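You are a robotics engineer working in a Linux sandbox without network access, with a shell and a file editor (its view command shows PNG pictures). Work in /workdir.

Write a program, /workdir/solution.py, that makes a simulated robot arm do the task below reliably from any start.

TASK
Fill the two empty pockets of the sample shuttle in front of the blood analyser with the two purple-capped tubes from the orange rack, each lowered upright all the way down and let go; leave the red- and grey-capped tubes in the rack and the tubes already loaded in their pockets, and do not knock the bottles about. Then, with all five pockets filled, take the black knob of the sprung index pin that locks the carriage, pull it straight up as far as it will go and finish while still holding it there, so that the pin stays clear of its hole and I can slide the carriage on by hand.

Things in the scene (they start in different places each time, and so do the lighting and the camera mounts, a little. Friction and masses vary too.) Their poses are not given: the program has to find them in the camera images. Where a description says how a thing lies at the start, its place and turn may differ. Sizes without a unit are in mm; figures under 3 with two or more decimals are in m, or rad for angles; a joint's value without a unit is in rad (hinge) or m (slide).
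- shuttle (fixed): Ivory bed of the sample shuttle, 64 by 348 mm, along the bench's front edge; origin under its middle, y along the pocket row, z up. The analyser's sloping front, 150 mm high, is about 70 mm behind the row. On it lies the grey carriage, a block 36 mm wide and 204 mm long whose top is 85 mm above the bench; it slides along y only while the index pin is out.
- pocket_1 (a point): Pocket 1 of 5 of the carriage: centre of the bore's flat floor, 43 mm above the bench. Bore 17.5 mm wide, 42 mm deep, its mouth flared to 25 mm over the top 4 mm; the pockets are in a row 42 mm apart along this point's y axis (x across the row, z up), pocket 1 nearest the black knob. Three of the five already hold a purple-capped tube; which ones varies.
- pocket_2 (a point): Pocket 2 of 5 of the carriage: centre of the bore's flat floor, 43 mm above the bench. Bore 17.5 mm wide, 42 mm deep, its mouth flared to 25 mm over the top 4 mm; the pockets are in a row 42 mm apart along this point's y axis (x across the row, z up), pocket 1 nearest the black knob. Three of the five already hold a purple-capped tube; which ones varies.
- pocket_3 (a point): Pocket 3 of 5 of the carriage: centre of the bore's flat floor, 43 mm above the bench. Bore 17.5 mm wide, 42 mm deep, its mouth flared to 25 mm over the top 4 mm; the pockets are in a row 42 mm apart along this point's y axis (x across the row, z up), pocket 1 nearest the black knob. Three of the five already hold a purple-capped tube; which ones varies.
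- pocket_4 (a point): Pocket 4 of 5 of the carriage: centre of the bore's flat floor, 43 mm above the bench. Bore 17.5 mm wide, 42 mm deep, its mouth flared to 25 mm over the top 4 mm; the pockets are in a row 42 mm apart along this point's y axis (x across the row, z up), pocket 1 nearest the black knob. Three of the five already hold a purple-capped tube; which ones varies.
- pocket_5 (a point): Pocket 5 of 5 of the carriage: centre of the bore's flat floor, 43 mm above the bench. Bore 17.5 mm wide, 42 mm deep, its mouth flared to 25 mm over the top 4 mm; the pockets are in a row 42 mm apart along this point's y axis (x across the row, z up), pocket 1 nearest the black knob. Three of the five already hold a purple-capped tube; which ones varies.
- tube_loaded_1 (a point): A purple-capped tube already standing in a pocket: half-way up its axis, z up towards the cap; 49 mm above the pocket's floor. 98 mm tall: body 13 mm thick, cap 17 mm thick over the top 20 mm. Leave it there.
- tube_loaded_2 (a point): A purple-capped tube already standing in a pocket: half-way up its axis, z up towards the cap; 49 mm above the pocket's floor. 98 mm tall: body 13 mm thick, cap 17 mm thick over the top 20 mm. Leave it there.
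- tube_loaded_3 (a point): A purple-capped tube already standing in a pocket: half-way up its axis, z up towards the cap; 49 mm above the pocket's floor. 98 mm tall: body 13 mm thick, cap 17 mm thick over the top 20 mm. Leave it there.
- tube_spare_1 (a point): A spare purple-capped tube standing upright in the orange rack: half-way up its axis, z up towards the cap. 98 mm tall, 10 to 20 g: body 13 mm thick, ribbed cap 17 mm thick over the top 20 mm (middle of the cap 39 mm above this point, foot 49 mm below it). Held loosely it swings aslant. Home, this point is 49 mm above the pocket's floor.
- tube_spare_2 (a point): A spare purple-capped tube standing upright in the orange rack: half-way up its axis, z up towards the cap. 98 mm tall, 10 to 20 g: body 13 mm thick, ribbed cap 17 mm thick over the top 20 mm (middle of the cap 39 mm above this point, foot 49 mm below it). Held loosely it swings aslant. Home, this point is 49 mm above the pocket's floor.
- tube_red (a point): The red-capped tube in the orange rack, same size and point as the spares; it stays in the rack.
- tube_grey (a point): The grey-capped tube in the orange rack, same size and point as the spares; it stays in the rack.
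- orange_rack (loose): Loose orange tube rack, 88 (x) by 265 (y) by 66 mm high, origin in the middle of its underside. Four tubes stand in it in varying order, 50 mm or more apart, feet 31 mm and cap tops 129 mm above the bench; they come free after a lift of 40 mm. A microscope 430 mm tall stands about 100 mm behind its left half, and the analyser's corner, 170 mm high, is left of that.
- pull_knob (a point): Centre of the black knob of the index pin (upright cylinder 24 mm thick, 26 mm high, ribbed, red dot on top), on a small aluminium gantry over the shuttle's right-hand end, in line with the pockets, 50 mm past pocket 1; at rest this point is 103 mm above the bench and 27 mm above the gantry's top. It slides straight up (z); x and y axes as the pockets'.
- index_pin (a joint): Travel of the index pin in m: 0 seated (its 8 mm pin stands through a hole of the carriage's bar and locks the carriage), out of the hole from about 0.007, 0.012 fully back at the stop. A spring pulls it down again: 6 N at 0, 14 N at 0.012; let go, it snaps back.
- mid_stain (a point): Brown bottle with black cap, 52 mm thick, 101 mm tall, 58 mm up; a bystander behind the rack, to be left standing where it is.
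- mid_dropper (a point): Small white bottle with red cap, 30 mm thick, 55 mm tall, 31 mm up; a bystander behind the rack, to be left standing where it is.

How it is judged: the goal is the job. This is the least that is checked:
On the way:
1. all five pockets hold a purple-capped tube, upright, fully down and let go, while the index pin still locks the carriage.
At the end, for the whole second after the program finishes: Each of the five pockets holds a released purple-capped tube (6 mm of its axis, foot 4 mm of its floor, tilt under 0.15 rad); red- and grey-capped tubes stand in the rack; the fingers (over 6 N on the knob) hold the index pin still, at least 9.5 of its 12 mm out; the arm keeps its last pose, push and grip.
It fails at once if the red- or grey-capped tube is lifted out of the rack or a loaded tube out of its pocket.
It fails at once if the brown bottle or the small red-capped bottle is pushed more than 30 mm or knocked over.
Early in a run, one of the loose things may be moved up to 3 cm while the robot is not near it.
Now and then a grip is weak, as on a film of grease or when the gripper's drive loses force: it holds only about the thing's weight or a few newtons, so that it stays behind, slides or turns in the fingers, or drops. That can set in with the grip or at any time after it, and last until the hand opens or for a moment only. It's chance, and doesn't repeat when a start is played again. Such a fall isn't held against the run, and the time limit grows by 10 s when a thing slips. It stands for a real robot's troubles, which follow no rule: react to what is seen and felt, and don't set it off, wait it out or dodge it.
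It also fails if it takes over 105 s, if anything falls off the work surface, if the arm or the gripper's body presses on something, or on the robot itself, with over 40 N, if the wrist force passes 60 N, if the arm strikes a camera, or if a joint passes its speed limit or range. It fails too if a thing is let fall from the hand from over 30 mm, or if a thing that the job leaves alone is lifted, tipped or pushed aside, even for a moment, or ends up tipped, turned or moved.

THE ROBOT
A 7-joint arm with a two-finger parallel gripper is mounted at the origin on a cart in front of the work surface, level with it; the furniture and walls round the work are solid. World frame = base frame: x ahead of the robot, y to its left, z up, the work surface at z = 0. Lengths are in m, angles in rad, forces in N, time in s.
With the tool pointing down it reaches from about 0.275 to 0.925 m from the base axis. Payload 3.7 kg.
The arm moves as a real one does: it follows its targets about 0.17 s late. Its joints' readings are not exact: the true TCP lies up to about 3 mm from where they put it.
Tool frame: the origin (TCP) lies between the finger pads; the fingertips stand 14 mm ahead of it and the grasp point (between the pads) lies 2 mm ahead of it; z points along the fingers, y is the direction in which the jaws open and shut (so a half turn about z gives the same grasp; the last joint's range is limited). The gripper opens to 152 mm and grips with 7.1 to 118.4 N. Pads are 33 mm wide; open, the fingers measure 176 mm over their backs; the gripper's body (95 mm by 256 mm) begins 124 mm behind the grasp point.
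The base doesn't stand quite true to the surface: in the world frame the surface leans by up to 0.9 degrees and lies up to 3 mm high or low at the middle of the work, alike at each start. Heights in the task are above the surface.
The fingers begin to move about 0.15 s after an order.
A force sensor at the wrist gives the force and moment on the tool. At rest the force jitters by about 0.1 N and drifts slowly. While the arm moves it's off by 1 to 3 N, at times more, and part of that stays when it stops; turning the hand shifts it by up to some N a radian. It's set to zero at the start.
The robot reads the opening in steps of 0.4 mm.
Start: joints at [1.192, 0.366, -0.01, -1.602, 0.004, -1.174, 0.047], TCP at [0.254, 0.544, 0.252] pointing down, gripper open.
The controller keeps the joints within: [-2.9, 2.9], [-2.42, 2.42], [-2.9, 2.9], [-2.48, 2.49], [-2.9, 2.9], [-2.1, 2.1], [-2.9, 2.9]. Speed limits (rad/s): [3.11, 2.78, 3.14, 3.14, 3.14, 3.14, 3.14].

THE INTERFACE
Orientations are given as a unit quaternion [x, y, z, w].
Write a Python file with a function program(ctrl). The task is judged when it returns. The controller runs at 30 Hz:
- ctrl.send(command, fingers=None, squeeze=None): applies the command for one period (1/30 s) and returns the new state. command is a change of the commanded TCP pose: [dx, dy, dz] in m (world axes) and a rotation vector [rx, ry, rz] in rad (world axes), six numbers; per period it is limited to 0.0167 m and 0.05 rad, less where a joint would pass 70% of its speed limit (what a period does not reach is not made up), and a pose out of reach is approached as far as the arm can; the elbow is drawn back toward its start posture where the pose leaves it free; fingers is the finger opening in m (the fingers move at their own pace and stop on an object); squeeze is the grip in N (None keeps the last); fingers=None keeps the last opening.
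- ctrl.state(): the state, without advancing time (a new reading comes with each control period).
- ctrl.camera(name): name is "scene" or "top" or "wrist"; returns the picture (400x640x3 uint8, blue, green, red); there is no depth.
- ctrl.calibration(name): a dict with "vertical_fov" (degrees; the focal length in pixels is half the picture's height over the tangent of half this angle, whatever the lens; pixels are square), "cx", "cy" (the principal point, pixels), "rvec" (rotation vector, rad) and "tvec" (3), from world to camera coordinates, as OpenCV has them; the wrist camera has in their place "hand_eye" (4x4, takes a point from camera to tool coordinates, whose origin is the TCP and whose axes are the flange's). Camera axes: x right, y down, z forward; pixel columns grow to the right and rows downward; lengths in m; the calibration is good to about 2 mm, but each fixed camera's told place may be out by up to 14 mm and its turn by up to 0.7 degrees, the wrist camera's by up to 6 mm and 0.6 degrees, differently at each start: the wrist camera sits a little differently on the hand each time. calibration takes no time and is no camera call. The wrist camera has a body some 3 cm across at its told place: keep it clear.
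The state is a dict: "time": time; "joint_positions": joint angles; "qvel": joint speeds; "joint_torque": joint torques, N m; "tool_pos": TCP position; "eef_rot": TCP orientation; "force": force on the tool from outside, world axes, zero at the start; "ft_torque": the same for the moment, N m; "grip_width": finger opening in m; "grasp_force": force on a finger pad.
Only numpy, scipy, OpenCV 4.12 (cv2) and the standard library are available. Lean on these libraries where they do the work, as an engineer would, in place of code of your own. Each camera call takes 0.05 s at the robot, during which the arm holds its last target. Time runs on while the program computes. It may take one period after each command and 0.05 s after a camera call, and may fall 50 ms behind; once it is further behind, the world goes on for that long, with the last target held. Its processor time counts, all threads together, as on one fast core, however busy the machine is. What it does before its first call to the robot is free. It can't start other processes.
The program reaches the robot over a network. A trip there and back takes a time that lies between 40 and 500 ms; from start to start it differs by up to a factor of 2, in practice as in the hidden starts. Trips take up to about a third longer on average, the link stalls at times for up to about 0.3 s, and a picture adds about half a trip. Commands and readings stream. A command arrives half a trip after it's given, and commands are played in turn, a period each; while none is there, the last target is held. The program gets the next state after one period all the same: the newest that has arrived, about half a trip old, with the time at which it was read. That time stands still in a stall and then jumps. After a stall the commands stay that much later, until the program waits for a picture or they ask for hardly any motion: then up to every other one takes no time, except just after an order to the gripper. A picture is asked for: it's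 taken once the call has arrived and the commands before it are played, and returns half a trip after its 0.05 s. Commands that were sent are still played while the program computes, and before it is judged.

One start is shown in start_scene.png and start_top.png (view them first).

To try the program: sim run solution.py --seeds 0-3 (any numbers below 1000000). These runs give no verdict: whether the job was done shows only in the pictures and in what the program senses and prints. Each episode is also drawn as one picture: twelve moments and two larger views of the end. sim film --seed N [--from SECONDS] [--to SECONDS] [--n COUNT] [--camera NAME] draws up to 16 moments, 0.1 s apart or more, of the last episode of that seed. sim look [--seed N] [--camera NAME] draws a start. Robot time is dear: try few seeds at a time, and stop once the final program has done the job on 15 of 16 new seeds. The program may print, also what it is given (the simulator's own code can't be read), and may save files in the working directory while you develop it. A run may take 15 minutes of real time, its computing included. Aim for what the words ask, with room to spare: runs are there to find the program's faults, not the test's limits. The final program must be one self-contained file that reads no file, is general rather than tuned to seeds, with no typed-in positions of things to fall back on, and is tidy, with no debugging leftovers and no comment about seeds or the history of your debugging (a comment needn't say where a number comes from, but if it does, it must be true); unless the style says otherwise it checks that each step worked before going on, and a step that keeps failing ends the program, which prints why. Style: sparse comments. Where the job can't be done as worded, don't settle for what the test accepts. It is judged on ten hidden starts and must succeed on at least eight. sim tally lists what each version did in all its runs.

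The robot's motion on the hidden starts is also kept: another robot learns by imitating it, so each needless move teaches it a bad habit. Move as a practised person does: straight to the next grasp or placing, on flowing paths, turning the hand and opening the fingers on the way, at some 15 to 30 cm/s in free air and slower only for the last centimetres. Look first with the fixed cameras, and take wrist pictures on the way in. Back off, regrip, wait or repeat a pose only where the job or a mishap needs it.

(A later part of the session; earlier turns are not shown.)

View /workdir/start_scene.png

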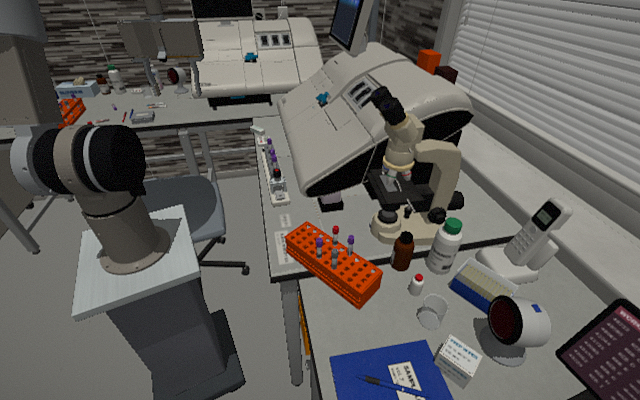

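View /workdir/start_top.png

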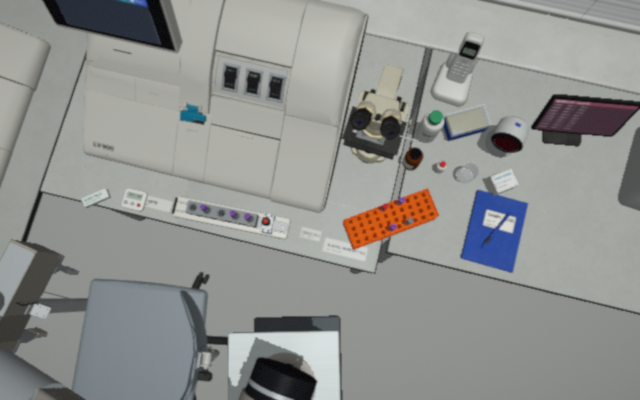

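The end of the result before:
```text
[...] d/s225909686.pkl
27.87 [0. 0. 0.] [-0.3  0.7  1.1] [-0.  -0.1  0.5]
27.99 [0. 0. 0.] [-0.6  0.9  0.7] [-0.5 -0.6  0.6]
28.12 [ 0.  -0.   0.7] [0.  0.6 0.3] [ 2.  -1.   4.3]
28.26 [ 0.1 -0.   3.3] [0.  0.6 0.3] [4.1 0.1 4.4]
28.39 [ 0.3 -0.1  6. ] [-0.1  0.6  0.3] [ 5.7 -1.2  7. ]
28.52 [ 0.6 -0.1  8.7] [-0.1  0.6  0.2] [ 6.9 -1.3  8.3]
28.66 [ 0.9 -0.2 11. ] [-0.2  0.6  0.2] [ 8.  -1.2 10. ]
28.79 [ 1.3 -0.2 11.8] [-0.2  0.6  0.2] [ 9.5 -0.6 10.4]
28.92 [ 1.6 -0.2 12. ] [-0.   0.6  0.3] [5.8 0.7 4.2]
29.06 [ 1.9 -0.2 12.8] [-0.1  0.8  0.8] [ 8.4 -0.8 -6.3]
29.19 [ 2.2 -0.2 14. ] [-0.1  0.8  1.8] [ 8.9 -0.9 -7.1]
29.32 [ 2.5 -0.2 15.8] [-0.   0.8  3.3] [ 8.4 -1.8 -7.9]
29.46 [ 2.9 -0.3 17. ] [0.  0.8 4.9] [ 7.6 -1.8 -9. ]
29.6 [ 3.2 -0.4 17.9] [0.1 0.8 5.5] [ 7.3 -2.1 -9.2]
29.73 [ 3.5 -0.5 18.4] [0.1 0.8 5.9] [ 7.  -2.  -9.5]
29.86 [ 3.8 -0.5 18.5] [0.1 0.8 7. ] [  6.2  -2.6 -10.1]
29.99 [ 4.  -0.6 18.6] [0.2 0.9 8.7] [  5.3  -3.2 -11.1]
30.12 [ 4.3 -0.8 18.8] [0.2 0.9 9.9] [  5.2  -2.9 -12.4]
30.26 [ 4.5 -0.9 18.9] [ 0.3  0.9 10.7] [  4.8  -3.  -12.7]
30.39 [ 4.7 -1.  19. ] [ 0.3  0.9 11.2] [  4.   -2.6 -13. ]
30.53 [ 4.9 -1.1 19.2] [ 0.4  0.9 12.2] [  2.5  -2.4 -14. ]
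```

```bash
cd /workdir; cat > lp2.py <<'E'
import pickle,glob,numpy as np,sys
np.set_printoptions(precision=1,suppress=True,linewidth=220)
for f,a,st in (('d/s225845060.pkl',10,2),('d/s225851965.pkl',-22,1),('old/s224032473.pkl',10,3)):
  log,_=pickle.load(open(f,'rb'));L=[l for l in log if l[0]=='pull'];print(f,L[0][3]['force'],L[0][2]*1e3)
  for tag,q,tr,s in L[a::st]: print(round(s['time'],2),((q[:3]-L[0][1][:3])*1e3)[[0,2]],((s['tool_pos']-L[0][1][:3])*1e3)[[0,2]],s['force']-L[0][3]['force'],s['ft_torque']-L[0][3]['ft_torque'],s['joint_torque'],s['qvel'][[1,3,5]]*1e3)
E
python3 lp2.py
```

```text
d/s225845060.pkl [ 1.9 -0.7 -0.4] [-0.2  0.4  0. ]
27.8 [0. 0.] [-0.3  1.1] [0.5 0.1 0.6] [ 0. -0.  0.] [ 16.8   4.4 -12.4   5.6   3.2   2.5  -0.8] [ 0.   0.8 -1.1]
27.88 [0. 0.] [-0.3  1. ] [0.7 0.2 0.5] [-0. -0.  0.] [ 16.8   3.4 -12.3   7.    3.3   2.4  -0.8] [10.4 -0.2  0.9]
27.93 [0. 0.] [-0.5  0.7] [ 0.6 -0.1  0.4] [-0. -0.  0.] [ 17.   -1.8 -12.4   8.2   3.3   2.3  -0.8] [14.9 -0.   0.8]
28.0 [0. 0.] [0.2 0.5] [ 9.7 -0.9  3.9] [ 0.1 -0.8  0.1] [ 17.6  -3.3 -12.6   9.6   3.4  -0.3  -0.7] [ 9.5 -9.2 66.3]
28.07 [0.  0.7] [0.  0.3] [4.  1.  7.3] [ 0.4 -0.7  0.1] [ 17.2  -0.2 -12.5  10.8   3.7   0.8  -0.8] [3.1 8.6 0.6]
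28.13 [0.1 2. ] [0.  0.3] [4.2 0.9 7.8] [ 0.2 -0.9  0. ] [ 16.4   1.3 -13.2  11.3   3.9   0.7  -0.7] [ 0.7 -0.   0.5]
28.19 [0.2 3.3] [-0.   0.3] [4.7 1.3 7.6] [ 0.3 -1.   0. ] [ 16.2   1.7 -13.4  11.8   4.1   0.7  -0.8] [ 1.5 -0.3  1.4]
28.27 [0.3 4.7] [-0.   0.3] [ 5.1 -0.7  9.7] [-0.2 -1.1  0. ] [ 16.8   2.1 -12.8  12.3   3.7   0.7  -0.8] [ 1.1 -0.2  2. ]
28.33 [0.4 6. ] [-0.1  0.2] [6.  0.1 9.9] [ 0.1 -1.4  0. ] [ 16.5   2.6 -13.1  12.9   3.4   0.6  -0.7] [ 1.6 -0.   2.5]
28.4 [0.5 7.3] [-0.1  0.2] [7.1 0.3 9.9] [ 0.1 -1.6  0. ] [ 16.6  -1.  -13.5  14.4   3.3   0.1  -0.8] [-0.5 -0.1  0.9]
28.47 [0.7 8.7] [-0.1  0.2] [7.6 0.4 8.9] [ 0.1 -1.8  0. ] [ 16.5 -11.3 -13.7  17.2   3.3  -1.   -0.8] [ 0.2 -1.4  1.6]
28.53 [ 0.8 10. ] [-0.1  0.3] [8.1 0.  7.9] [ 0.1 -2.   0. ] [ 16.3 -23.1 -13.8  20.4   3.2  -2.7  -0.8] [-0.4 -0.7  1.6]
28.61 [ 1. 11.] [-0.1  0.3] [7.1 1.  5. ] [ 0.3 -1.7  0. ] [ 16.2 -36.9 -13.9  22.2   3.1  -4.8  -0.7] [ 1.2 12.3 -6.8]
28.67 [ 1.1 11.4] [-0.1  0.5] [ 8.3  1.2 -3.1] [ 0.3 -2.   0. ] [ 15.9 -47.6 -14.6  23.9   2.9  -5.3  -0.6] [  0.5  12.2 -21. ]
28.74 [ 1.3 11.6] [-0.1  0.9] [ 8.8  0.  -6.6] [-0.1 -2.2  0. ] [ 16.3 -61.2 -14.5  24.2   2.7  -6.1  -0.5] [  0.5  22.4 -38.5]
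28.8 [ 1.5 11.7] [-0.1  1.3] [ 9.3 -0.4 -6.6] [-0.1 -2.4  0. ] [ 16.4 -71.6 -14.4  23.7   2.5  -6.1  -0.3] [ -0.1  26.4 -46.7]
28.88 [ 1.7 11.7] [-0.1  1.9] [ 9.8 -0.5 -7.3] [-0.3 -2.5  0. ] [ 16.5 -84.1 -14.3  23.4   2.3  -6.3  -0.2] [ -0.5  26.4 -47.6]
28.93 [ 1.9 11.8] [-0.   2.6] [ 9.2 -1.2 -7.7] [-0.4 -2.5  0. ] [ 16.7 -78.9 -14.1  23.6   2.2  -6.4  -0.2] [-16.8  22.3 -47.3]
29.0 [ 2.  11.9] [-0.   3.6] [ 8.9 -1.4 -8.1] [-0.4 -2.4  0. ] [ 16.7 -74.4 -13.8  23.9   2.1  -6.2  -0. ] [-19.7  17.3 -38.3]
29.07 [ 2.2 11.9] [0.  4.3] [ 9.  -1.4 -8. ] [-0.5 -2.3  0. ] [ 16.7 -72.9 -13.7  24.3   2.1  -6.    0. ] [-11.5  12.1 -24.5]
29.12 [ 2.4 12.1] [0.  4.7] [ 8.4 -1.6 -8.3] [-0.5 -2.3  0. ] [ 16.8 -73.5 -13.7  24.5   2.   -6.    0. ] [ -3.6   8.7 -16.7]
29.2 [ 2.6 12.6] [0.  4.9] [ 8.2 -1.4 -9.1] [-0.4 -2.3  0. ] [ 16.8 -73.9 -13.7  24.9   2.1  -6.   -0. ] [  0.1   7.4 -11.1]
29.26 [ 2.7 13.5] [0.1 5. ] [ 8.  -1.2 -8.9] [-0.4 -2.2  0. ] [ 16.8 -72.7 -13.7  25.2   2.2  -5.9  -0.1] [ -0.8   5.9 -10. ]
29.34 [ 2.9 14.5] [0.1 5.2] [ 7.7 -1.1 -9.1] [-0.4 -2.1  0. ] [ 16.8 -71.  -13.8  25.5   2.3  -5.6  -0.1] [ 0.3  5.6 -9.6]
29.4 [ 3.  15.6] [0.1 5.3] [ 7.2 -0.8 -9.2] [-0.3 -2.   0. ] [ 16.7 -69.9 -13.7  25.9   2.4  -5.5  -0. ] [-0.5  5.8 -9.1]
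29.47 [ 3.2 16.6] [0.1 5.4] [ 6.9 -0.6 -9.3] [-0.3 -2.   0. ] [ 16.7 -69.5 -13.9  26.2   2.5  -5.4  -0.1] [  0.9   6.5 -11.7]
29.53 [ 3.3 17.4] [0.1 5.6] [ 6.6 -0.8 -9.2] [-0.2 -1.9  0. ] [ 16.7 -72.2 -13.9  26.5   2.5  -5.4  -0.1] [  0.3   8.5 -14.9]
29.6 [ 3.4 17.8] [0.1 5.8] [ 6.7 -0.8 -9.2] [-0.2 -2.   0. ] [ 16.8 -77.7 -13.9  26.6   2.5  -5.3  -0.1] [  0.2  13.8 -25. ]
29.67 [ 3.6 17.9] [0.1 6.1] [ 6.3 -0.7 -9.6] [-0.3 -2.   0. ] [ 16.8 -85.1 -13.9  26.7   2.3  -5.4  -0.1] [ -0.1  18.1 -31.4]
29.74 [ 3.7 18. ] [0.2 6.9] [  6.   -1.  -10.4] [-0.4 -1.9  0. ] [ 17.  -80.5 -13.7  27.1   2.1  -5.4   0. ] [-18.   17.8 -39.9]
29.8 [ 3.8 18. ] [0.2 7.7] [  5.8  -1.1 -10.3] [-0.4 -1.8  0. ] [ 17.  -77.8 -13.5  27.3   2.   -5.2   0.1] [-21.   18.4 -43.4]
29.87 [ 3.9 18.1] [0.2 8.7] [  5.6  -0.9 -11.3] [-0.5 -1.8  0. ] [ 17.  -76.2 -13.3  27.6   1.9  -5.1   0.1] [-19.4  16.5 -37.3]
29.93 [ 4.  18.2] [0.2 9.5] [  5.3  -1.3 -12. ] [-0.5 -1.7  0. ] [ 17.1 -75.6 -13.2  27.9   1.7  -5.    0.1] [-14.   13.7 -28.4]
30.0 [ 4.1 18.2] [ 0.3 10.1] [  5.   -1.4 -12. ] [-0.5 -1.7  0. ] [ 17.1 -75.6 -13.2  28.2   1.7  -5.    0.3] [ -7.8   9.7 -17.6]
30.07 [ 4.2 18.3] [ 0.3 10.4] [  5.2  -1.1 -13.3] [-0.5 -1.7  0. ] [ 17.1 -81.8 -13.4  29.8   1.6  -5.2   0.3] [ -4.3  16.5 -30.8]
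30.13 [ 4.3 18.4] [ 0.3 11.3] [  4.8  -1.  -13.9] [-0.5 -1.5  0.1] [ 17.3 -84.9 -13.3  30.1   1.3  -4.7   0.5] [-20.6  32.  -62. ]
30.2 [ 4.4 18.4] [ 0.4 12.8] [  2.4  -0.5 -14.4] [-0.3 -1.   0.1] [ 17.1 -82.3 -13.1  31.2   0.9  -3.8   0.7] [-33.   28.3 -62.6]
30.27 [ 4.4 18.4] [ 0.5 13.5] [  5.9   4.1 -53.1] [ 0.9 -2.1  0. ] [ 14.6 -89.8 -14.3  38.4   0.7  -5.    0.9] [-16.4  -1.   -3.9]
30.33 [ 4.4 18.2] [ 0.5 13.7] [  6.    2.9 -60.7] [ 0.5 -2.  -0. ] [ 15.  -96.  -14.7  39.1   0.7  -5.1   0.8] [-0.4  0.8 -0.8]
d/s225851965.pkl [ 1.2  0.2 -0.4] [-0.   0.2  0. ]
32.88 [ 5. 19.] [1.  8.7] [  6.7   0.2 -10.8] [ 0.1 -2.2  0. ] [ 16.6 -78.  -14.1  26.7   3.2  -5.7  -0.6] [-13.2  15.1 -32.5]
32.92 [ 5. 19.] [1.  9.2] [  6.6   0.2 -10.7] [ 0.  -2.2  0. ] [ 16.6 -77.9 -14.   26.9   3.2  -5.7  -0.6] [-12.2  15.2 -30.1]
32.95 [ 5.1 19. ] [1.  9.5] [  6.5   0.2 -11. ] [ 0.  -2.1  0. ] [ 16.6 -77.8 -14.   27.1   3.2  -5.6  -0.6] [-10.6  13.7 -26.7]
32.98 [ 5.2 19.1] [1.  9.8] [  6.4   0.3 -11.3] [ 0.  -2.1  0. ] [ 16.7 -78.1 -14.   27.3   3.2  -5.6  -0.6] [ -8.5  12.7 -26.6]
33.01 [ 5.2 19.1] [ 1. 10.] [  5.9   0.1 -11.6] [ 0.  -2.1  0. ] [ 16.7 -78.4 -14.   27.4   3.1  -5.6  -0.5] [ -7.1  14.  -23.7]
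33.04 [ 5.3 19.1] [ 1.1 10.2] [  5.9   0.2 -11.7] [-0.  -2.1  0. ] [ 16.7 -78.6 -14.   27.5   3.2  -5.4  -0.6] [ -6.6  12.5 -23.2]
33.08 [ 5.3 19.2] [ 1.1 10.4] [  5.7   0.1 -12. ] [-0. -2.  0.] [ 16.7 -78.7 -13.9  27.7   3.2  -5.4  -0.5] [ -5.2  11.1 -22.4]
33.12 [ 5.4 19.2] [ 1.1 10.6] [  5.4   0.3 -12. ] [-0. -2.  0.] [ 16.7 -78.6 -13.9  27.8   3.2  -5.4  -0.5] [ -4.3  10.5 -18. ]
33.13 [ 5.4 19.2] [ 1.1 10.7] [  5.4   0.1 -11.9] [-0. -2.  0.] [ 16.7 -78.6 -13.9  27.9   3.2  -5.3  -0.6] [ -2.5  11.  -17.6]
33.17 [ 5.5 19.3] [ 1.1 10.9] [  5.4   0.1 -12.6] [-0. -2.  0.] [ 16.7 -78.6 -13.9  28.    3.3  -5.4  -0.5] [ -1.4   8.2 -13.9]
33.21 [ 5.6 19.3] [ 1.1 11. ] [  5.1   0.1 -12.5] [-0.  -1.9  0. ] [ 16.8 -78.7 -13.9  28.1   3.3  -5.3  -0.6] [  0.1   6.6 -13.4]
33.25 [ 5.6 19.3] [ 1.1 11.1] [  4.9   0.1 -12.5] [-0.  -1.9  0. ] [ 16.7 -78.4 -13.9  28.3   3.4  -5.2  -0.6] [  0.    7.2 -11. ]
33.28 [ 5.6 19.4] [ 1.1 11.1] [  4.9   0.  -12.5] [ 0.  -1.9  0. ] [ 16.7 -78.  -13.9  28.3   3.3  -5.2  -0.6] [ -0.2   4.6 -11.1]
33.32 [ 5.7 19.4] [ 1.1 11.2] [  4.7   0.1 -12.6] [-0.  -1.9  0. ] [ 16.6 -77.5 -13.9  28.5   3.4  -5.1  -0.5] [-0.4  5.6 -9.9]
33.34 [ 5.7 19.4] [ 1.1 11.3] [  4.6   0.3 -12.8] [ 0.  -1.8  0. ] [ 16.8 -77.1 -13.9  28.7   3.4  -5.   -0.6] [-0.7  6.6 -9.2]
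33.38 [ 5.8 19.5] [ 1.1 11.3] [  4.5   0.3 -12.9] [ 0.  -1.8  0. ] [ 16.8 -76.2 -14.   29.    3.5  -5.   -0.7] [ 0.5  6.  -9.7]
33.41 [ 5.8 19.6] [ 1.1 11.4] [  4.4   0.2 -12.8] [ 0.  -1.8  0. ] [ 16.8 -78.2 -14.   29.6   3.5  -5.1  -0.6] [  0.1   8.7 -15.3]
33.45 [ 5.9 19.7] [ 1.1 11.6] [  4.4   0.6 -13.1] [ 0.  -1.8  0. ] [ 16.7 -89.3 -14.1  30.4   3.6  -5.2  -0.7] [ -1.2  27.5 -44.5]
33.48 [ 5.9 19.7] [ 1.2 12.1] [  3.7   0.2 -13.7] [ 0.  -1.6  0.1] [ 16.9 -89.7 -14.2  30.5   3.7  -4.8  -0.6] [-17.2  35.4 -65.7]
33.52 [ 5.9 19.8] [ 1.2 12.7] [  2.7  -0.2 -13.9] [ 0.  -1.3  0. ] [ 16.9 -87.7 -14.1  30.9   3.9  -4.3  -0.6] [-27.5  35.2 -70.5]
33.55 [ 6.  19.8] [ 1.3 13.5] [  2.5  -0.7 -21.9] [ 0.1 -1.3  0.1] [ 17.3 -85.1 -13.4  31.7   2.9  -3.9  -0.6] [-30.1  21.2 -46.6]
33.58 [ 6.  19.8] [ 1.3 14. ] [  4.1  -0.8 -43.2] [-0.2 -1.8  0.1] [ 16.9 -89.2 -14.4  37.1   2.1  -4.8  -0.6] [-24.8  -2.9  -6.9]
old/s224032473.pkl [-1.6  0.3  0. ] [0.  0.4 0. ]
28.86 [0. 0.] [0.4 1.1] [-0.3 -0.3 -0.1] [-0. -0. -0.] [ 16.8  -2.7 -12.8   4.    3.2   2.4  -0.8] [ 0.1 -1.3  1.6]
28.97 [0.  0.8] [0.5 1.1] [ 1.3  0.9 -1.7] [ 0.3 -0.1 -0. ] [ 16.5   0.1 -13.5   4.2   3.7   2.1  -0.8] [-1.7  0.   1.1]
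29.06 [0.  3.3] [0.5 1.1] [ 1.7 -0.5 -1.9] [-0.  -0.4 -0. ] [ 17.1   2.7 -13.2   4.3   3.3   2.   -0.8] [1.  0.5 0.2]
29.16 [0.1 5.8] [0.4 1. ] [2.8 1.4 3.5] [ 0.5 -0.7 -0. ] [ 16.8 -10.7 -13.5   7.    3.1   0.7  -0.7] [-1.6  0.6  0.5]
29.26 [0.2 8.3] [0.4 1. ] [3.9 2.  1.5] [ 0.7 -0.9 -0. ] [ 16.2 -34.7 -14.2  13.3   2.9  -2.8  -0.7] [ 1.4 -0.6  1.3]
29.36 [ 0.4 10.6] [0.3 1.1] [ 8.6  3.  -2.5] [ 1.  -2.3 -0. ] [ 15.8 -61.1 -15.1  20.6   2.7  -6.2  -0.6] [-0.3  0.6 -5.6]
29.47 [ 0.7 13. ] [0.2 1.4] [12.5  2.6 -6.7] [ 0.8 -3.4 -0.1] [ 16.2 -84.2 -15.2  21.6   2.3  -7.9  -0.5] [  0.4  26.  -47.4]
29.56 [ 1.  15.1] [0.2 2.7] [12.2  2.7 -7.6] [ 0.7 -3.5 -0.1] [ 16.5 -83.5 -15.   21.3   2.1  -8.   -0.4] [-23.7  27.7 -59.7]
29.66 [ 1.4 16.7] [0.2 4.9] [12.4  1.4 -8.7] [ 0.6 -3.4 -0.1] [ 16.6 -79.6 -14.5  22.1   1.8  -7.9  -0.3] [-30.8  27.  -61.5]
29.76 [ 1.8 17.6] [0.3 7.1] [ 11.4   1.5 -10.2] [ 0.4 -3.4 -0.1] [ 16.9 -78.7 -14.2  22.8   1.6  -7.8  -0.1] [-25.6  25.1 -55.5]
29.87 [ 2.1 18.2] [0.3 9. ] [ 10.9   0.5 -11.2] [ 0.3 -3.3 -0.1] [ 17.  -78.7 -14.   23.6   1.3  -7.6  -0.1] [-16.8  21.7 -44.5]
29.96 [ 2.4 18.7] [ 0.3 10.1] [ 10.7   0.3 -11.7] [ 0.2 -3.3 -0. ] [ 17.  -79.4 -14.   24.2   1.3  -7.4  -0. ] [ -9.1  16.3 -32.5]
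30.06 [ 2.8 19.2] [ 0.4 10.8] [ 10.5   0.3 -12.6] [ 0.2 -3.2 -0. ] [ 17.  -80.5 -14.   24.7   1.3  -7.3   0. ] [ -4.1  13.8 -24.9]
30.11 [ 3.1 19.5] [ 0.4 11.1] [  9.9   0.7 -12.8] [ 0.2 -3.1 -0. ] [ 17.  -80.8 -14.   25.    1.3  -7.2  -0. ] [ -3.1  11.8 -21.7]
30.25 [ 3.2 19.6] [ 0.4 11.8] [  9.3   0.6 -12.8] [ 0.3 -2.9 -0. ] [ 16.8 -81.2 -14.2  25.7   1.4  -6.9  -0. ] [ -0.6  11.8 -19.8]
30.37 [ 3.5 19.8] [ 0.5 12.1] [  8.6   0.8 -13.2] [ 0.3 -2.8 -0.1] [ 16.9 -81.2 -14.3  26.1   1.4  -6.7  -0.1] [  0.8   8.8 -13.1]
30.47 [ 3.8 20. ] [ 0.5 12.4] [  8.3   1.3 -13.6] [ 0.4 -2.7 -0. ] [ 16.7 -80.5 -14.4  26.5   1.5  -6.5  -0.2] [ -0.5   6.3 -12.8]
30.57 [ 4.  20.1] [ 0.5 12.6] [  7.7   1.3 -13.6] [ 0.4 -2.6 -0. ] [ 16.5 -79.4 -14.5  27.    1.6  -6.3  -0.2] [ -1.1   6.9 -10.8]
30.66 [ 4.2 20.2] [ 0.6 12.8] [  7.2   1.  -13.6] [ 0.4 -2.5 -0. ] [ 16.5 -78.2 -14.5  27.3   1.7  -6.2  -0.3] [  0.6   6.4 -10.1]
30.76 [ 4.5 20.4] [ 0.6 13. ] [  6.7   1.5 -13.7] [ 0.4 -2.4 -0. ] [ 16.5 -76.9 -14.5  27.8   1.7  -6.   -0.2] [-0.2  7.2 -9.5]
30.87 [ 4.7 20.5] [ 0.6 13.1] [  6.1   1.5 -13.8] [ 0.4 -2.2 -0. ] [ 16.4 -75.5 -14.5  28.2   1.7  -5.8  -0.3] [ 0.5  5.  -7.6]
30.97 [ 4.8 20.6] [ 0.6 13.3] [  5.8   1.5 -14. ] [ 0.4 -2.1 -0. ] [ 16.5 -74.4 -14.5  28.5   1.8  -5.6  -0.3] [ 0.8  5.5 -8.9]
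30.99 [ 5.  20.7] [ 0.6 13.3] [  5.9   1.5 -14.7] [ 0.4 -2.1 -0. ] [ 16.4 -74.2 -14.5  28.6   1.9  -5.6  -0.4] [ 0.2  4.1 -5.4]
31.16 [ 5.  20.7] [ 0.6 13.4] [  5.9   1.8 -19.4] [ 0.4 -2.2 -0.1] [ 16.3 -72.9 -14.8  30.1   1.9  -5.8  -0.4] [ 0.2  2.5 -3.9]
31.26 [ 5.  20.7] [ 0.6 13.5] [  6.    1.5 -20.8] [ 0.4 -2.3 -0. ] [ 16.5 -72.6 -14.8  30.5   2.   -5.8  -0.4] [-0.5  0.  -0.5]
31.36 [ 5.  20.7] [ 0.6 13.5] [  6.1   1.6 -22.5] [ 0.4 -2.3 -0. ] [ 16.5 -72.  -15.1  30.9   2.1  -5.9  -0.4] [-0.7  0.4 -1.3]
31.47 [ 5.  20.7] [ 0.6 13.5] [  6.2   1.9 -23.8] [ 0.5 -2.3 -0. ] [ 16.3 -71.5 -15.2  31.1   2.2  -5.9  -0.4] [-0.3  0.3  1.5]
31.57 [ 5.  20.7] [ 0.6 13.5] [  6.3   2.  -24.5] [ 0.5 -2.3 -0. ] [ 16.3 -71.2 -15.3  31.3   2.3  -5.9  -0.5] [1.3 0.8 0.8]
31.66 [ 5.  20.7] [ 0.6 13.5] [  6.5   2.2 -24.7] [ 0.5 -2.4 -0. ] [ 16.2 -70.9 -15.3  31.4   2.3  -5.9  -0.5] [ 1.1 -0.6  1.8]
```

```bash
cd /workdir && cat solution.py && cat wrap.py inj1.py inj3.py lp.py lp2.py
```

```text
"""Load two purple-capped tubes into the sample shuttle, then hold its index pin out.

A hand pose is (x, y, z, yaw, lean). Lean tips the hand about the jaw axis, towards the wrist camera's
side: it keeps the gripper's body off the microscope and shows the camera the whole of a held tube.
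"""
import itertools
from collections import deque

import cv2
import numpy as np
from scipy.optimize import minimize
from scipy.spatial.transform import Rotation

DT, MAX_STEP, WORST_DELAY = 1 / 30, 0.016, 0.85
UP = np.array([0.0, 0.0, 1.0])

# Sizes and heights above the bench; a cap's height is that of its middle.
RACK_TOP, RACK_CAP = 0.066, 0.119
MOUTH, POCKET_CAP, KNOB_TOP = 0.085, 0.131, 0.116
KNOB_TO_POCKET, PITCH, PIN_TRAVEL, DOT_RADIUS = 0.050, 0.042, 0.012, 0.0065
CAP_RADIUS, CAP_LENGTH, BODY_RADIUS, CAP_TO_FOOT = 0.008, 0.019, 0.0065, 0.088

LEAN, RACK_TURN = np.radians(15), np.radians(60)
FAST, NEAR, TURN_RATE = 0.27, 0.12, 1.2
LOOK_Z, CLEAR_Z, CARRY_Z, KNOB_GRASP_Z = 0.175, 0.225, 0.255, 0.104
GRASP_DEPTH, TIP_ROOM = 0.003, 0.020
LOOK_OPENING, TUBE_OPENING, KNOB_OPENING = 0.05, 0.032, 0.044
TUBE_SQUEEZE, SEATING_SQUEEZE, FIRM_SQUEEZE, PULL = 20.0, 8.0, 60.0, 18.0
TRIES = 4


class Failure(Exception):
    """The job cannot go on."""


class Slip(Exception):
    """The tube has left the fingers."""


class WeakGrip(Exception):
    """The grip has gone slack while the tube is still in its hole."""


def pose(point, z, yaw, lean=LEAN):
    return np.array([point[0], point[1], z, yaw, lean])


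def attitude(yaw, lean):
    return Rotation.from_euler("ZXY", [yaw, np.pi, -lean])


def flat_distance(a, b):
    return np.linalg.norm(a[:2] - b[:2])


# ---------------------------------------------------------------- vision

class View:
    """A picture with the pose of the camera that took it."""

    def __init__(self, image, calibration, rotation, origin):
        self.image, self.rotation, self.origin = image, rotation, origin
        self.focal = image.shape[0] / 2 / np.tan(np.radians(calibration["vertical_fov"]) / 2)
        self.centre = np.array([calibration["cx"], calibration["cy"]])

    def project(self, points):
        local = (points - self.origin) @ self.rotation
        return local[..., :2] / local[..., 2:] * self.focal + self.centre

    def ray(self, pixel):
        return self.rotation @ np.append((pixel - self.centre) / self.focal, 1)

    def at_height(self, pixel, z):
        ray = self.ray(pixel)
        return self.origin + ray * (z - self.origin[2]) / ray[2]


def tint(image, measure):
    b, g, r = cv2.split(image.astype(np.float32) + 8)
    return measure(b, g, r) * 3 / (b + g + r)


def purple(b, g, r):
    return np.minimum(b - g, 2.5 * (r - g))


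def red(b, g, r):
    return r - np.maximum(g, b) - 2 * abs(g - b)


def orange(b, g, r):
    return np.minimum(r - g, 4 * (g - b))


def blood(b, g, r):
    return r - 2 * g + b


def sample(image, pixels):
    return cv2.remap(image, pixels.astype(np.float32), None, cv2.INTER_CUBIC)


def blobs(image, measure, floor, min_area):
    """Centre and area of each patch of a colour, outlined at half its strength."""
    strength = tint(image, measure)
    count, labels, stats, _ = cv2.connectedComponentsWithStats((strength > floor).astype(np.uint8))
    found = []
    for label in range(1, count):
        x, y, w, h, area = stats[label]
        if area >= min_area:
            patch = strength[y:y + h, x:x + w] * (labels[y:y + h, x:x + w] == label)
            rows, columns = np.nonzero(patch > 0.5 * np.percentile(patch[patch > 0], 80))
            found.append((np.array([columns.mean() + x, rows.mean() + y]), len(rows)))
    return found


def close_caps(image):
    """Like blobs, but each cap is grown into its faint parts: shade or a smear on the lens pales them."""
    strength = cv2.medianBlur(tint(image, purple), 3)
    not_red = tint(image, red) < 0
    count, labels, stats, _ = cv2.connectedComponentsWithStats(((strength > 0.1) & not_red).astype(np.uint8))
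    found, taken = [], np.zeros(strength.shape, bool)
    for label in sorted(range(1, count), key=lambda label: -stats[label, 4]):
        x, y, w, h, area = stats[label]
        if area < 40:
            break
        left, top = max(x - 25, 0), max(y - 25, 0)
        window = np.s_[top:y + h + 25, left:x + w + 25]
        core = labels[window] == label
        if taken[window][core].any():
            continue
        level = np.clip(0.35 * np.median(strength[window][core]), 0.04, 0.13)
        _, grown = cv2.connectedComponents((strength[window] > level).astype(np.uint8))
        patch = grown == np.bincount(grown[core], minlength=2)[1:].argmax() + 1
        taken[window] |= patch
        rows, columns = np.nonzero(patch)
        found.append((np.array([columns.mean() + left, rows.mean() + top]), len(rows)))
    return found


def caps(view, z, close=True):
    """Purple patches as (place at height z, area as a share of an upright cap's there)."""
    angles = np.linspace(0, 2 * np.pi, 24, endpoint=False)
    outline = np.array([(CAP_RADIUS * np.cos(a), CAP_RADIUS * np.sin(a), end * CAP_LENGTH / 2)
                        for a in angles for end in (-1, 1)])
    found = []
    for pixel, area in close_caps(view.image) if close else blobs(view.image, purple, 0.08, 10):
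        place = view.at_height(pixel, z)
        hull = cv2.convexHull(view.project(place + outline).astype(np.float32))
        found.append((place, area / cv2.contourArea(hull)))
    return found


def is_whole(share):
    return 0.93 < share < 1.25


def fit_wrist_mount(image, calibration, opening):
    """Correct the told camera mount by fitting the finger pads' edges; returns rotation and origin."""
    half, near, tip, finger = 0.0153, -0.0294, 0.014, 0.0165
    edges = []
    for side in (-1, 1):
        y = side * opening / 2
        edges += [((half, y, tip), (-half, y, tip)), ((-half, y, tip), (-half, y, near)),
                  ((half, y, near), (-half, y, near)),
                  ((finger, y + side * 0.004, tip), (finger, y + side * 0.011, tip))]
    edges = np.array(edges)
    smooth = cv2.GaussianBlur(image.astype(np.float32), (0, 0), 0.9)
    grad_x, grad_y = cv2.Sobel(smooth, -1, 1, 0), cv2.Sobel(smooth, -1, 0, 1)
    along = np.linspace(0.1, 0.9, 12)[None, :, None]
    told = np.asarray(calibration["hand_eye"])

    def mount(error):
        roll = Rotation.from_rotvec([0, 0, error[3] / 100]).as_matrix()
        return told[:3, :3] @ roll, told[:3, 3] + error[:3] / 1000

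    def cost(error):
        ends = View(image, calibration, *mount(error)).project(edges)
        span = ends[:, 1] - ends[:, 0]
        pixels = ends[:, :1] + span[:, None] * along
        tangent = (span / np.linalg.norm(span, axis=1, keepdims=True))[..., None, None]
        across = sample(grad_x, pixels) * tangent[:, 1] - sample(grad_y, pixels) * tangent[:, 0]
        return -np.sqrt(np.linalg.norm(across, axis=2)).mean()

    steps = np.arange(-7.5, 8, 1.5)
    start = min(map(np.array, itertools.product(steps, steps, (-4, 0, 4), (0,))), key=cost)
    options = dict(initial_simplex=np.vstack([start, start + 0.7 * np.eye(4)]), xatol=0.03, fatol=0.005)
    return mount(minimize(cost, start, method="Nelder-Mead", options=options).x)


def held_tube(view):
    """From a view in tool coordinates: the held cap's middle and the tube's slant about the jaw axis."""
    axis = np.array([np.sin(LEAN), 0, np.cos(LEAN)])
    places = np.linspace(-0.03, 0.025, 221)[:, None] * axis
    track = view.project(places)
    cap, gap = None, 10
    for pixel, area in close_caps(view.image):
        gaps = np.linalg.norm(track - pixel, axis=1)
        if area > 400 and gaps.min() < gap:
            cap, gap = places[gaps.argmin()], gaps.min()
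    if cap is None:
        return None

    # The foot is where the blood's tint ends in a half circle.
    slants = np.radians(np.arange(-5, 60, 0.25))
    feet = cap + (CAP_TO_FOOT - BODY_RADIUS) * np.c_[np.sin(slants), 0 * slants, np.cos(slants)]
    radius = BODY_RADIUS * view.focal / ((feet - view.origin) @ view.rotation)[:, 2]
    arc = np.radians(np.linspace(-75, 75, 15))
    rim = radius[:, None, None] * np.c_[np.sin(arc), -np.cos(arc)]
    strength = tint(view.image, blood)
    on_cap = cv2.medianBlur(((tint(view.image, purple) > 0.04) & (strength > 0.13)).astype(np.uint8), 5)
    strength[cv2.dilate(on_cap, np.ones((7, 7))) > 0] = 0
    strength = cv2.GaussianBlur(np.clip(strength, -0.05, 0.2), (0, 0), 0.7)

    def band(*scales):
        return np.mean([sample(strength, view.project(feet)[:, None] + s * rim) for s in scales], axis=(0, 2))

    contrast = band(0.5, 0.65, 0.8) - band(1.0, 1.15, 1.3)
    return cap, slants[contrast.argmax()] if contrast.max() > 0.03 else LEAN


class Shuttle:
    """The line of the knob and the five pockets."""

    def __init__(self, knob, along, loaded):
        self.knob, self.along, self.loaded = knob, along, loaded
        self.back = np.cross(along, UP)
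        self.yaw = np.arctan2(along[1], along[0]) % (2 * np.pi) - np.pi

    def pocket(self, index):
        return self.knob + (KNOB_TO_POCKET + PITCH * index) * self.along

    def knob_in(self, view):
        """The reddest dot of the right size near where the knob should be."""
        redness = cv2.blur(tint(view.image, red), (5, 5))
        dots = []
        for pixel, area in blobs(view.image, red, 0.15, 60):
            place = view.at_height(pixel, KNOB_TOP)
            radius = np.sqrt(area / np.pi) * ((place - view.origin) @ view.rotation)[2] / view.focal
            if pixel[1] > 12 and 0.7 < radius / DOT_RADIUS < 1.3 and flat_distance(place, self.knob) < 0.045:
                dots.append((redness[round(pixel[1]), round(pixel[0])], place))
        dots = [dot for dot in dots if dot[0] > 0.25]
        return max(dots, key=lambda dot: dot[0])[1] if dots else None

    def refine(self, view):
        """Shift the line onto the knob and the tubes that were loaded at the start."""
        seen = [cap for cap, share in caps(view, POCKET_CAP)
                if is_whole(share) and abs((cap - self.knob) @ self.back) < 0.045]
        known = [self.pocket(index) for index in self.loaded]
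        knob = self.knob_in(view)
        direct = [] if knob is None else [knob - self.knob]
        shifts = [cap - place for cap in seen for place in known if flat_distance(cap, place) < 0.045]

        def misfit(shift):
            expected = [place + shift for place in known]
            in_view = [place for place in expected if 14 < view.project(place)[1] < 185]
            return (sum(all(flat_distance(cap, place) > 0.008 for place in expected) for cap in seen)
                    + sum(all(flat_distance(cap, place) > 0.008 for cap in seen) for place in in_view)
                    + np.linalg.norm(shift[:2]) / 0.05)

        if not direct + shifts:
            return False
        best = min(direct or shifts, key=misfit)
        agreeing = [shift for shift in direct + shifts if flat_distance(shift, best) < 0.005]
        self.knob = self.knob + np.mean(agreeing, axis=0) * (1, 1, 0)
        return True


def find_shuttle(view):
    """The red dot and three purple caps that best fit the shuttle's spacing."""
    tubes = [place for place, share in caps(view, POCKET_CAP, close=False) if 0.4 < share < 1.8]
    best, best_error = None, 0.006
    for pixel, _ in blobs(view.image, red, 0.1, 6):
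        knob = view.at_height(pixel, KNOB_TOP)
        near = [(tube - knob) * (1, 1, 0) for tube in tubes if 0.03 < flat_distance(tube, knob) < 0.24]
        for trio in map(np.array, itertools.combinations(near, 3)):
            along = trio.sum(axis=0) / np.linalg.norm(trio.sum(axis=0))
            index = np.clip(np.round((trio @ along - KNOB_TO_POCKET) / PITCH), 0, 4).astype(int)
            error = np.abs(trio - np.outer(KNOB_TO_POCKET + PITCH * index, along)).max()
            if error < best_error and len(set(index)) == 3:
                best, best_error = Shuttle(knob, along, set(index.tolist())), error
    return best


def find_spares(view):
    """The two purple caps over the orange rack."""
    mask = cv2.morphologyEx((tint(view.image, orange) > 0.35).astype(np.uint8), cv2.MORPH_CLOSE, np.ones((5, 5)))
    outlines, _ = cv2.findContours(mask, cv2.RETR_EXTERNAL, cv2.CHAIN_APPROX_SIMPLE)
    if not outlines:
        return []
    corners = cv2.boxPoints(cv2.minAreaRect(max(outlines, key=cv2.contourArea)))
    rack = np.float32([view.at_height(corner, RACK_TOP)[:2] for corner in corners])
    inside = [(place, share) for place, share in caps(view, RACK_CAP, close=False)
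              if 0.4 < share < 1.8 and cv2.pointPolygonTest(rack, tuple(place[:2]), True) > 0]
    return [place for place, _ in sorted(inside, key=lambda cap: abs(cap[1] - 1))[:2]]


# ---------------------------------------------------------------- motion

class Arm:
    def __init__(self, ctrl):
        self.ctrl, self.state = ctrl, ctrl.state()
        self.sent, self.sent_attitude = self.position.copy(), Rotation.from_quat(self.state["eef_rot"])
        heading = self.sent_attitude.apply([1, 0, 0])
        self.pose = pose(self.sent, self.sent[2], np.arctan2(heading[1], heading[0]), 0)
        self.recent = deque([self.pose] * 15, maxlen=15)
        self.trim, self.squeeze, self.fresh = np.zeros(3), None, True
        self.calibration = ctrl.calibration("wrist")
        self.mount = fit_wrist_mount(ctrl.camera("wrist"), self.calibration, self.width)

    @property
    def position(self):
        return np.asarray(self.state["tool_pos"])

    @property
    def force(self):
        return np.asarray(self.state["force"])

    @property
    def width(self):
        return self.state["grip_width"]

    @property
    def slack(self):
        return self.state["grasp_force"] < 4.0

    def step(self, target, fingers=None, steer=True):
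        """One period. Joint friction lets the hand stray sideways; steering trims that out."""
        if steer and flat_distance(target, self.recent[0]) < 0.002:
            self.trim[:2] += 0.05 * np.clip(target[:2] - self.position[:2], -0.002, 0.002)
            self.trim = np.clip(self.trim, -0.004, 0.004)
        elif steer:
            self.trim *= 0.95
        shift, turned = target[:3] + self.trim - self.sent, attitude(*target[3:])
        shift *= MAX_STEP / max(np.linalg.norm(shift), MAX_STEP)
        command = np.r_[shift, (turned * self.sent_attitude.inv()).as_rotvec()]
        state = self.ctrl.send(command, fingers=fingers, squeeze=self.squeeze)
        self.state, self.fresh = state, state["time"] > self.state["time"]
        self.sent, self.sent_attitude, self.pose = self.sent + shift, turned, target
        self.recent.append(target)

    def move(self, legs, fingers=None, until=None, blend=0.45):
        """Flow through (pose, speed) legs with rounded corners; True if `until` cut the move short."""
        points, times = [self.pose], [0.0]
        for point, speed in legs:
            change = point - points[-1]
            times.append(times[-1] + max(np.linalg.norm(change[:3]) / speed,
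< truncated lines 348-400 >
...ion("top")
    rotation = Rotation.from_rotvec(np.ravel(calibration["rvec"])).inv().as_matrix()
    return View(ctrl.camera("top"), calibration, rotation, -rotation @ np.ravel(calibration["tvec"]))


# ---------------------------------------------------------------- the job

class Job:
    def __init__(self, ctrl):
        for _ in range(TRIES):
            view = top_view(ctrl)
            self.shuttle, self.spares = find_shuttle(view), find_spares(view)
            if self.shuttle and len(self.spares) == 2:
                break
        else:
            raise Failure("the top camera does not show the shuttle and two spare tubes")
        self.ctrl, self.arm = ctrl, Arm(ctrl)
        self.rack_yaw = self.shuttle.yaw - RACK_TURN
        self.exit = []

    def run(self):
        # Far pocket first: the camera then sees only tubes that stand centred in their pockets.
        for index in sorted(set(range(5)) - self.shuttle.loaded, reverse=True):
            self.load(index)
        self.hold_pin()

    def travel(self, legs, **options):
        """Move, first rising clear of whatever was last let go."""
        legs, self.exit = self.exit + legs, []
        return self.arm.move(legs, **options)

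    def sweep(self, outside, at_rack):
        """Poses on an arc to the rack that stays in front of the analyser and the microscope."""
        depth = (at_rack[:3] - self.shuttle.knob) @ self.shuttle.back
        corner = at_rack.copy()
        corner[:3] -= max(depth + 0.01, 0) * self.shuttle.back
        corner[2] = max(outside[2], at_rack[2]) + 0.01
        return [(1 - t) ** 2 * outside + 2 * t * (1 - t) * corner + t ** 2 * at_rack for t in np.linspace(0, 1, 16)]

    def check_held(self):
        if self.arm.width < 0.010:
            raise Slip
        if self.arm.slack:
            if self.arm.pose[2] < RACK_CAP + 0.03:
                raise WeakGrip
            self.arm.squeeze = FIRM_SQUEEZE

    def load(self, index):
        arm, spare = self.arm, self.next_spare()
        start = self.exit[-1][0] if self.exit else arm.pose
        arc = self.sweep(start, pose(spare, LOOK_Z, self.rack_yaw))
        self.travel([(point, FAST) for point in arc], fingers=LOOK_OPENING)
        spare = self.reach_spare(spare)
        for _ in range(TRIES):
            try:
                self.grasp()
                self.carry(index)
                self.insert(index)
                break
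            except WeakGrip:
                print("the grip is weak: setting the tube back to take it again")
                self.set_back(spare)
            except Slip:
                print("the tube slipped out of the fingers")
                if flat_distance(arm.position, self.shuttle.pocket(index)) < 0.02:
                    arm.halt(TUBE_OPENING)
                    break
                if flat_distance(arm.position, spare) > 0.03:
                    raise Failure("the tube fell on the way, and a fallen tube cannot be stood up again")
                arm.move([(pose(spare, max(arm.pose[2], LOOK_Z), self.rack_yaw), NEAR)], fingers=LOOK_OPENING)
                spare = self.reach_spare(spare)
        else:
            raise Failure("the tube keeps slipping in the fingers")
        arm.release(TUBE_OPENING)
        if not self.seated(index, arm.look()):
            raise Failure(f"the tube does not stand in pocket {index + 1}")
        self.exit = [(pose(arm.pose, max(arm.pose[2], LOOK_Z + 0.005), *arm.pose[3:]), 0.18)]

    def next_spare(self):
        spares = self.spares or find_spares(top_view(self.ctrl))
        if not spares:
            raise Failure("no spare tube is seen in the rack")
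        return spares[0]

    def sight_spare(self, guess):
        """Place the spare nearest the guess with the wrist camera, and note the other one if it shows."""
        for attempt in range(TRIES):
            seen = sorted((cap for cap in caps(self.arm.look(), RACK_CAP) if flat_distance(cap[0], guess) < 0.13),
                          key=lambda cap: flat_distance(cap[0], guess))
            if not seen:
                self.arm.move([(self.arm.pose + (0, 0, 0.015, 0, 0), NEAR)], fingers=2 * LOOK_OPENING)
                continue
            guess, share = seen[0]
            in_plain_view = attempt > 0 and flat_distance(guess, self.arm.pose) < 0.005
            if is_whole(share) or (in_plain_view and share > 0.6):
                self.spares = [place for place, _ in seen[1:]]
                return guess
            self.arm.move([(pose(guess, LOOK_Z, self.rack_yaw), NEAR)])
        raise Failure("no purple-capped tube stands where it was seen in the rack")

    def reach_spare(self, guess):
        spare, yaw = self.sight_spare(guess), self.rack_yaw
        legs = [(pose(spare, RACK_CAP + 0.04, yaw), NEAR), (pose(spare, RACK_CAP - GRASP_DEPTH, yaw), 0.08)]
        self.arm.move(legs, fingers=TUBE_OPENING, blend=0.3)
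        self.arm.arrive(0.003)
        return spare

    def grasp(self):
        self.arm.grip(TUBE_SQUEEZE)
        self.check_held()
        if self.arm.width > 0.021:
            raise Failure("the fingers closed on something wider than a cap")

    def set_back(self, spare):
        arm, legs = self.arm, [(pose(spare, RACK_CAP - GRASP_DEPTH, self.rack_yaw), 0.06)]
        arm.squeeze = SEATING_SQUEEZE
        arm.move(legs, blend=0.2)
        arm.arrive()
        arm.release(TUBE_OPENING)

    def look_pose(self, index):
        """Just behind the pocket, where the tube's foot shows against a plain ground."""
        return pose(self.shuttle.pocket(index) + 0.03 * self.shuttle.back, CARRY_Z, self.shuttle.yaw)

    def carry(self, index):
        here, yaw = self.arm.pose, self.rack_yaw
        arc = self.sweep(self.look_pose(index), pose(here, CLEAR_Z + 0.01, yaw))[::-1]
        legs = [(pose(here, here[2] + 0.03, yaw), 0.08), (arc[0], 0.2)] + [(point, FAST) for point in arc[1:]]
        self.arm.move(legs, until=self.check_held)

    def insert(self, index):
        arm = self.arm
        for _ in range(TRIES):
            view = arm.look()
            self.check_held()
            tube = held_tube(arm.in_hand(view))
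            if tube is None or not self.shuttle.refine(view):
                arm.move([(self.look_pose(index) - np.r_[0.02 * self.shuttle.along, 0, 0], NEAR)])
                continue
            if self.lower(index, *tube):
                return
            print("the tube caught on the pocket's mouth")
            arm.squeeze = TUBE_SQUEEZE
            arm.move([(pose(arm.pose, CARRY_Z - 0.01, *arm.pose[3:]), NEAR), (self.look_pose(index), NEAR)],
                     until=self.check_held)
        raise Failure(f"the tube does not go into pocket {index + 1}")

    def seated(self, index, view):
        return any(flat_distance(cap, self.shuttle.pocket(index)) < 0.015 and 0.6 < share < 1.3
                   for cap, share in caps(view, POCKET_CAP))

    def lower(self, index, cap, slant):
        """Lower the tube, stood upright, until it rests on the pocket's floor; False if it stops short."""
        arm, yaw, pocket = self.arm, self.shuttle.yaw, self.shuttle.pocket(index)
        lean = np.clip(slant, 0, np.radians(30))
        foot = cap + CAP_TO_FOOT * np.array([np.sin(slant), 0, np.cos(slant)])

        def placing(part, z):
            offset = attitude(yaw, lean).apply(part)
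            return pose(pocket - offset, max(z - offset[2], MOUTH + TIP_ROOM), yaw, lean)

        home = placing(cap, POCKET_CAP)
        legs = [(placing(foot, POCKET_CAP + 0.02), 0.15), (placing(foot, MOUTH + 0.018), NEAR),
                (placing(foot, MOUTH - 0.005), 0.045), (placing(cap, POCKET_CAP + 0.004), 0.05),
                (placing(cap, POCKET_CAP - 0.016), 0.015)]
        free, pushes = deque([arm.force[2]], maxlen=15), deque([0.0], maxlen=2)
        if not arm.slack:
            arm.squeeze = TUBE_SQUEEZE

        def pressed():
            if arm.width < 0.010:
                raise Slip
            height = arm.position[2] - home[2]
            push = arm.force[2] - np.median(free)
            if arm.fresh:
                pushes.append(push)
            if height > 0.052:
                free.append(arm.force[2])
            elif height < 0.025:
                arm.squeeze = SEATING_SQUEEZE
            return min(pushes) > 10 if height > 0.012 else push > 3

        touched = arm.move(legs, until=pressed, blend=0.35) or arm.wait(pressed, 0.4)
        height = arm.position[2] - home[2]
        arm.halt()
        if touched and abs(height) < 0.012 and arm.width > 0.0145:
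            return True
        return height < 0.03 and self.seated(index, arm.look())

    def sight_knob(self):
        for attempt in range(TRIES):
            above = pose(self.shuttle.knob, LOOK_Z + 0.015 * attempt, self.shuttle.yaw, 0)
            self.travel([(above, 0.2)], fingers=KNOB_OPENING)
            knob = self.shuttle.knob_in(self.arm.look())
            if knob is not None:
                return knob
        raise Failure("the knob is not seen")

    def hold_pin(self):
        arm, knob, yaw = self.arm, self.sight_knob(), self.shuttle.yaw
        at_knob = (pose(knob, KNOB_GRASP_Z, yaw, 0), 0.1)
        legs = [(pose(knob, KNOB_TOP + 0.04, yaw, 0), NEAR), at_knob]
        for _ in range(TRIES):
            arm.move(legs, blend=0.3)
            arm.arrive(0.0025)
            if self.pull():
                return
            print("the knob slipped in the fingers")
            arm.release(KNOB_OPENING)
            legs = [at_knob]
        raise Failure("the index pin could not be held out")

    def pull(self):
        """Grip the knob and pull until the force is well over the spring's, yielding sideways."""
        arm = self.arm
        free = arm.force.copy()
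        arm.grip(FIRM_SQUEEZE)
        start, steady = arm.position[2], 0
        targets = deque([arm.pose[2]], maxlen=round(WORST_DELAY / DT))
        for _ in range(round(12 / DT)):
            load = arm.force - free
            tension, rise = -load[2], arm.position[2] - start
            slipped = rise > PIN_TRAVEL + 0.006 or (rise > 0.004 and tension < 7 * rise / PIN_TRAVEL)
            if slipped or arm.slack or not 0.019 < arm.width < 0.028:
                return False
            at_stop = tension > PULL and rise > PIN_TRAVEL - 0.001
            steady = steady + arm.fresh if at_stop else 0
            if steady * DT > 0.5:
                return True

            # The stop is stiff and the arm late: keep no more under way than the travel left, then creep.
            targets.append(arm.pose[2])
            lift = np.clip(8 * (PIN_TRAVEL - rise - (targets[-1] - targets[0])), 0.001, 0.02)
            if at_stop or tension > PULL + 8:
                lift = -0.003 if tension > PULL + 16 else 0.0
            sideways = np.zeros(2) if at_stop else np.clip(0.0003 * load[:2], -0.004, 0.004)
            arm.step(arm.pose + np.r_[sideways, lift, 0, 0] * DT * arm.fresh, steer=False)
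        return False


def program(ctrl):
    try:
        Job(ctrl).run()
        print("done: five pockets filled, index pin held at its stop")
    except Failure as failure:
        print(f"stopped: {failure}")

import pickle, time, sys
_program=program; LOG=[]; PICS=[]
def _tag():
    f=sys._getframe(); 
    while f:
        if f.f_code.co_qualname.startswith('Job.') and f.f_code.co_name not in('travel',): return f.f_code.co_name
        f=f.f_back
_step=Arm.step
def step(s,*a,**k):
    _step(s,*a,**k); LOG.append((_tag(),s.pose,s.trim.copy(),s.state))
Arm.step=step
_look=Arm.look
def look(s):
    v=_look(s); PICS.append((_tag(),v.image,s.calibration,v.rotation,v.origin,s.mount,s.state))
    if _tag()=='sight_spare': print('  caps',[(np.round(p[:2],4).tolist(),round(a,2)) for p,a in caps(v,RACK_CAP)])
    return v
Arm.look=look
_held=held_tube
def held_tube(v):
    r=_held(v); print('  held',None if r is None else (round(r[0][2]*1e3,1),np.degrees(r[1]).round(1))); return r
_ref=Shuttle.refine
def refine(s,v):
    k=s.knob; r=_ref(s,v); E=np.array([s.back,s.along]).T
    kn=s.knob_in(v)
    print('  shift',((s.knob-k)@E*1e3).round(1),[(((p-s.knob)@E*1e3).round(1).tolist(),round(a,2)) for p,a in caps(v,POCKET_CAP)],None if kn is None else ((kn-s.knob)@E*1e3).round(1)); return r
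Shuttle.refine=refine
_lower=Job.lower
def lower(s,i,*a):
    n=len(LOG); r=_lower(s,i,*a); F=np.array([l[3]['force'] for l in LOG[n:]]); Z=np.array([l[3]['tool_pos'][2] for l in LOG[n:]])
    f0=F[(Z>.18)][-8:].mean(0) if (Z>.18).any() else F[0]; m=(Z<.175)&(Z>Z[-1]+.002)
    print('  lower',i,r,'z %.1f'%(Z[-1]*1e3),'maxF on way',np.abs(F[m]-f0).max(0).round(1) if m.any() else None,'end',(F[-1]-f0).round(1),'t %.1f'%s.arm.state['time']); return r
Job.lower=lower
_pull=Job.pull
def pull(s):
    f=s.arm.force.copy(); z=s.arm.position[2]; r=_pull(s); print('  pull',r,(s.arm.force-f).round(1),'rise %.1f'%((s.arm.position[2]-z)*1e3),s.arm.width); return r
Job.pull=pull
def program(ctrl):
    try: _program(ctrl)
    finally:
        n='d/s%d.pkl'%(time.time()*1000%1e9); pickle.dump((LOG,PICS),open(n,'wb')); print(n)
        g=[(l[3]['grasp_force']) for l in LOG if l[0]=='carry']; print('  carry grip min',min(g) if g else None)

# first lowering aimed 14 mm off; second tube gripped 12 deg aslant; first pull with a feeble squeeze
N={'l':0,'g':0,'p':0}
_l2=Job.lower
def l2(s,i,cap,sl):
    N['l']+=1
    return _l2(s,i,cap+(np.array([.014,0,0]) if N['l']==1 else 0),sl)
Job.lower=l2
_g=Job.grasp
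def g(s):
    N['g']+=1
    if N['g']==2:
        s.arm.move([(s.arm.pose+(0,0,0,0,-.2),.1)]); s.arm.wait(lambda:False,.5); _g(s)
        s.arm.move([(s.arm.pose+(0,0,.06,0,0),.08)])
    else: _g(s)
Job.grasp=g
_gr=Arm.grip
def gr(s,q):
    if q==FIRM_SQUEEZE:
        N['p']+=1
        if N['p']==1:q=7.1
    _gr(s,q)
Arm.grip=gr

_p3=Job.pull
def p3(s):
    c=s.arm.ctrl; q=deque([np.zeros(6)]*9)
    class Late:
        def send(_,cmd,**k): q.append(cmd); return c.send(q.popleft(),**k)
    s.arm.ctrl=Late(); r=_p3(s); s.arm.ctrl=c
    for x in q: c.send(x)
    return r
Job.pull=p3
import pickle,glob,numpy as np,sys
np.set_printoptions(precision=1,suppress=True,linewidth=200)
for f in sorted(glob.glob('d/s*')):
  log,_=pickle.load(open(f,'rb'));L=[l for l in log if l[0]=='pull'];print(f)
  for tag,q,tr,s in L[10::4]: print(round(s['time'],2),((q[:3]-L[0][1][:3])*1e3),((s['tool_pos']-L[0][1][:3])*1e3),s['force']-L[0][3]['force'])
import pickle,glob,numpy as np,sys
np.set_printoptions(precision=1,suppress=True,linewidth=220)
for f,a,st in (('d/s225845060.pkl',10,2),('d/s225851965.pkl',-22,1),('old/s224032473.pkl',10,3)):
  log,_=pickle.load(open(f,'rb'));L=[l for l in log if l[0]=='pull'];print(f,L[0][3]['force'],L[0][2]*1e3)
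  for tag,q,tr,s in L[a::st]: print(round(s['time'],2),((q[:3]-L[0][1][:3])*1e3)[[0,2]],((s['tool_pos']-L[0][1][:3])*1e3)[[0,2]],s['force']-L[0][3]['force'],s['ft_torque']-L[0][3]['ft_torque'],s['joint_torque'],s['qvel'][[1,3,5]]*1e3)
```

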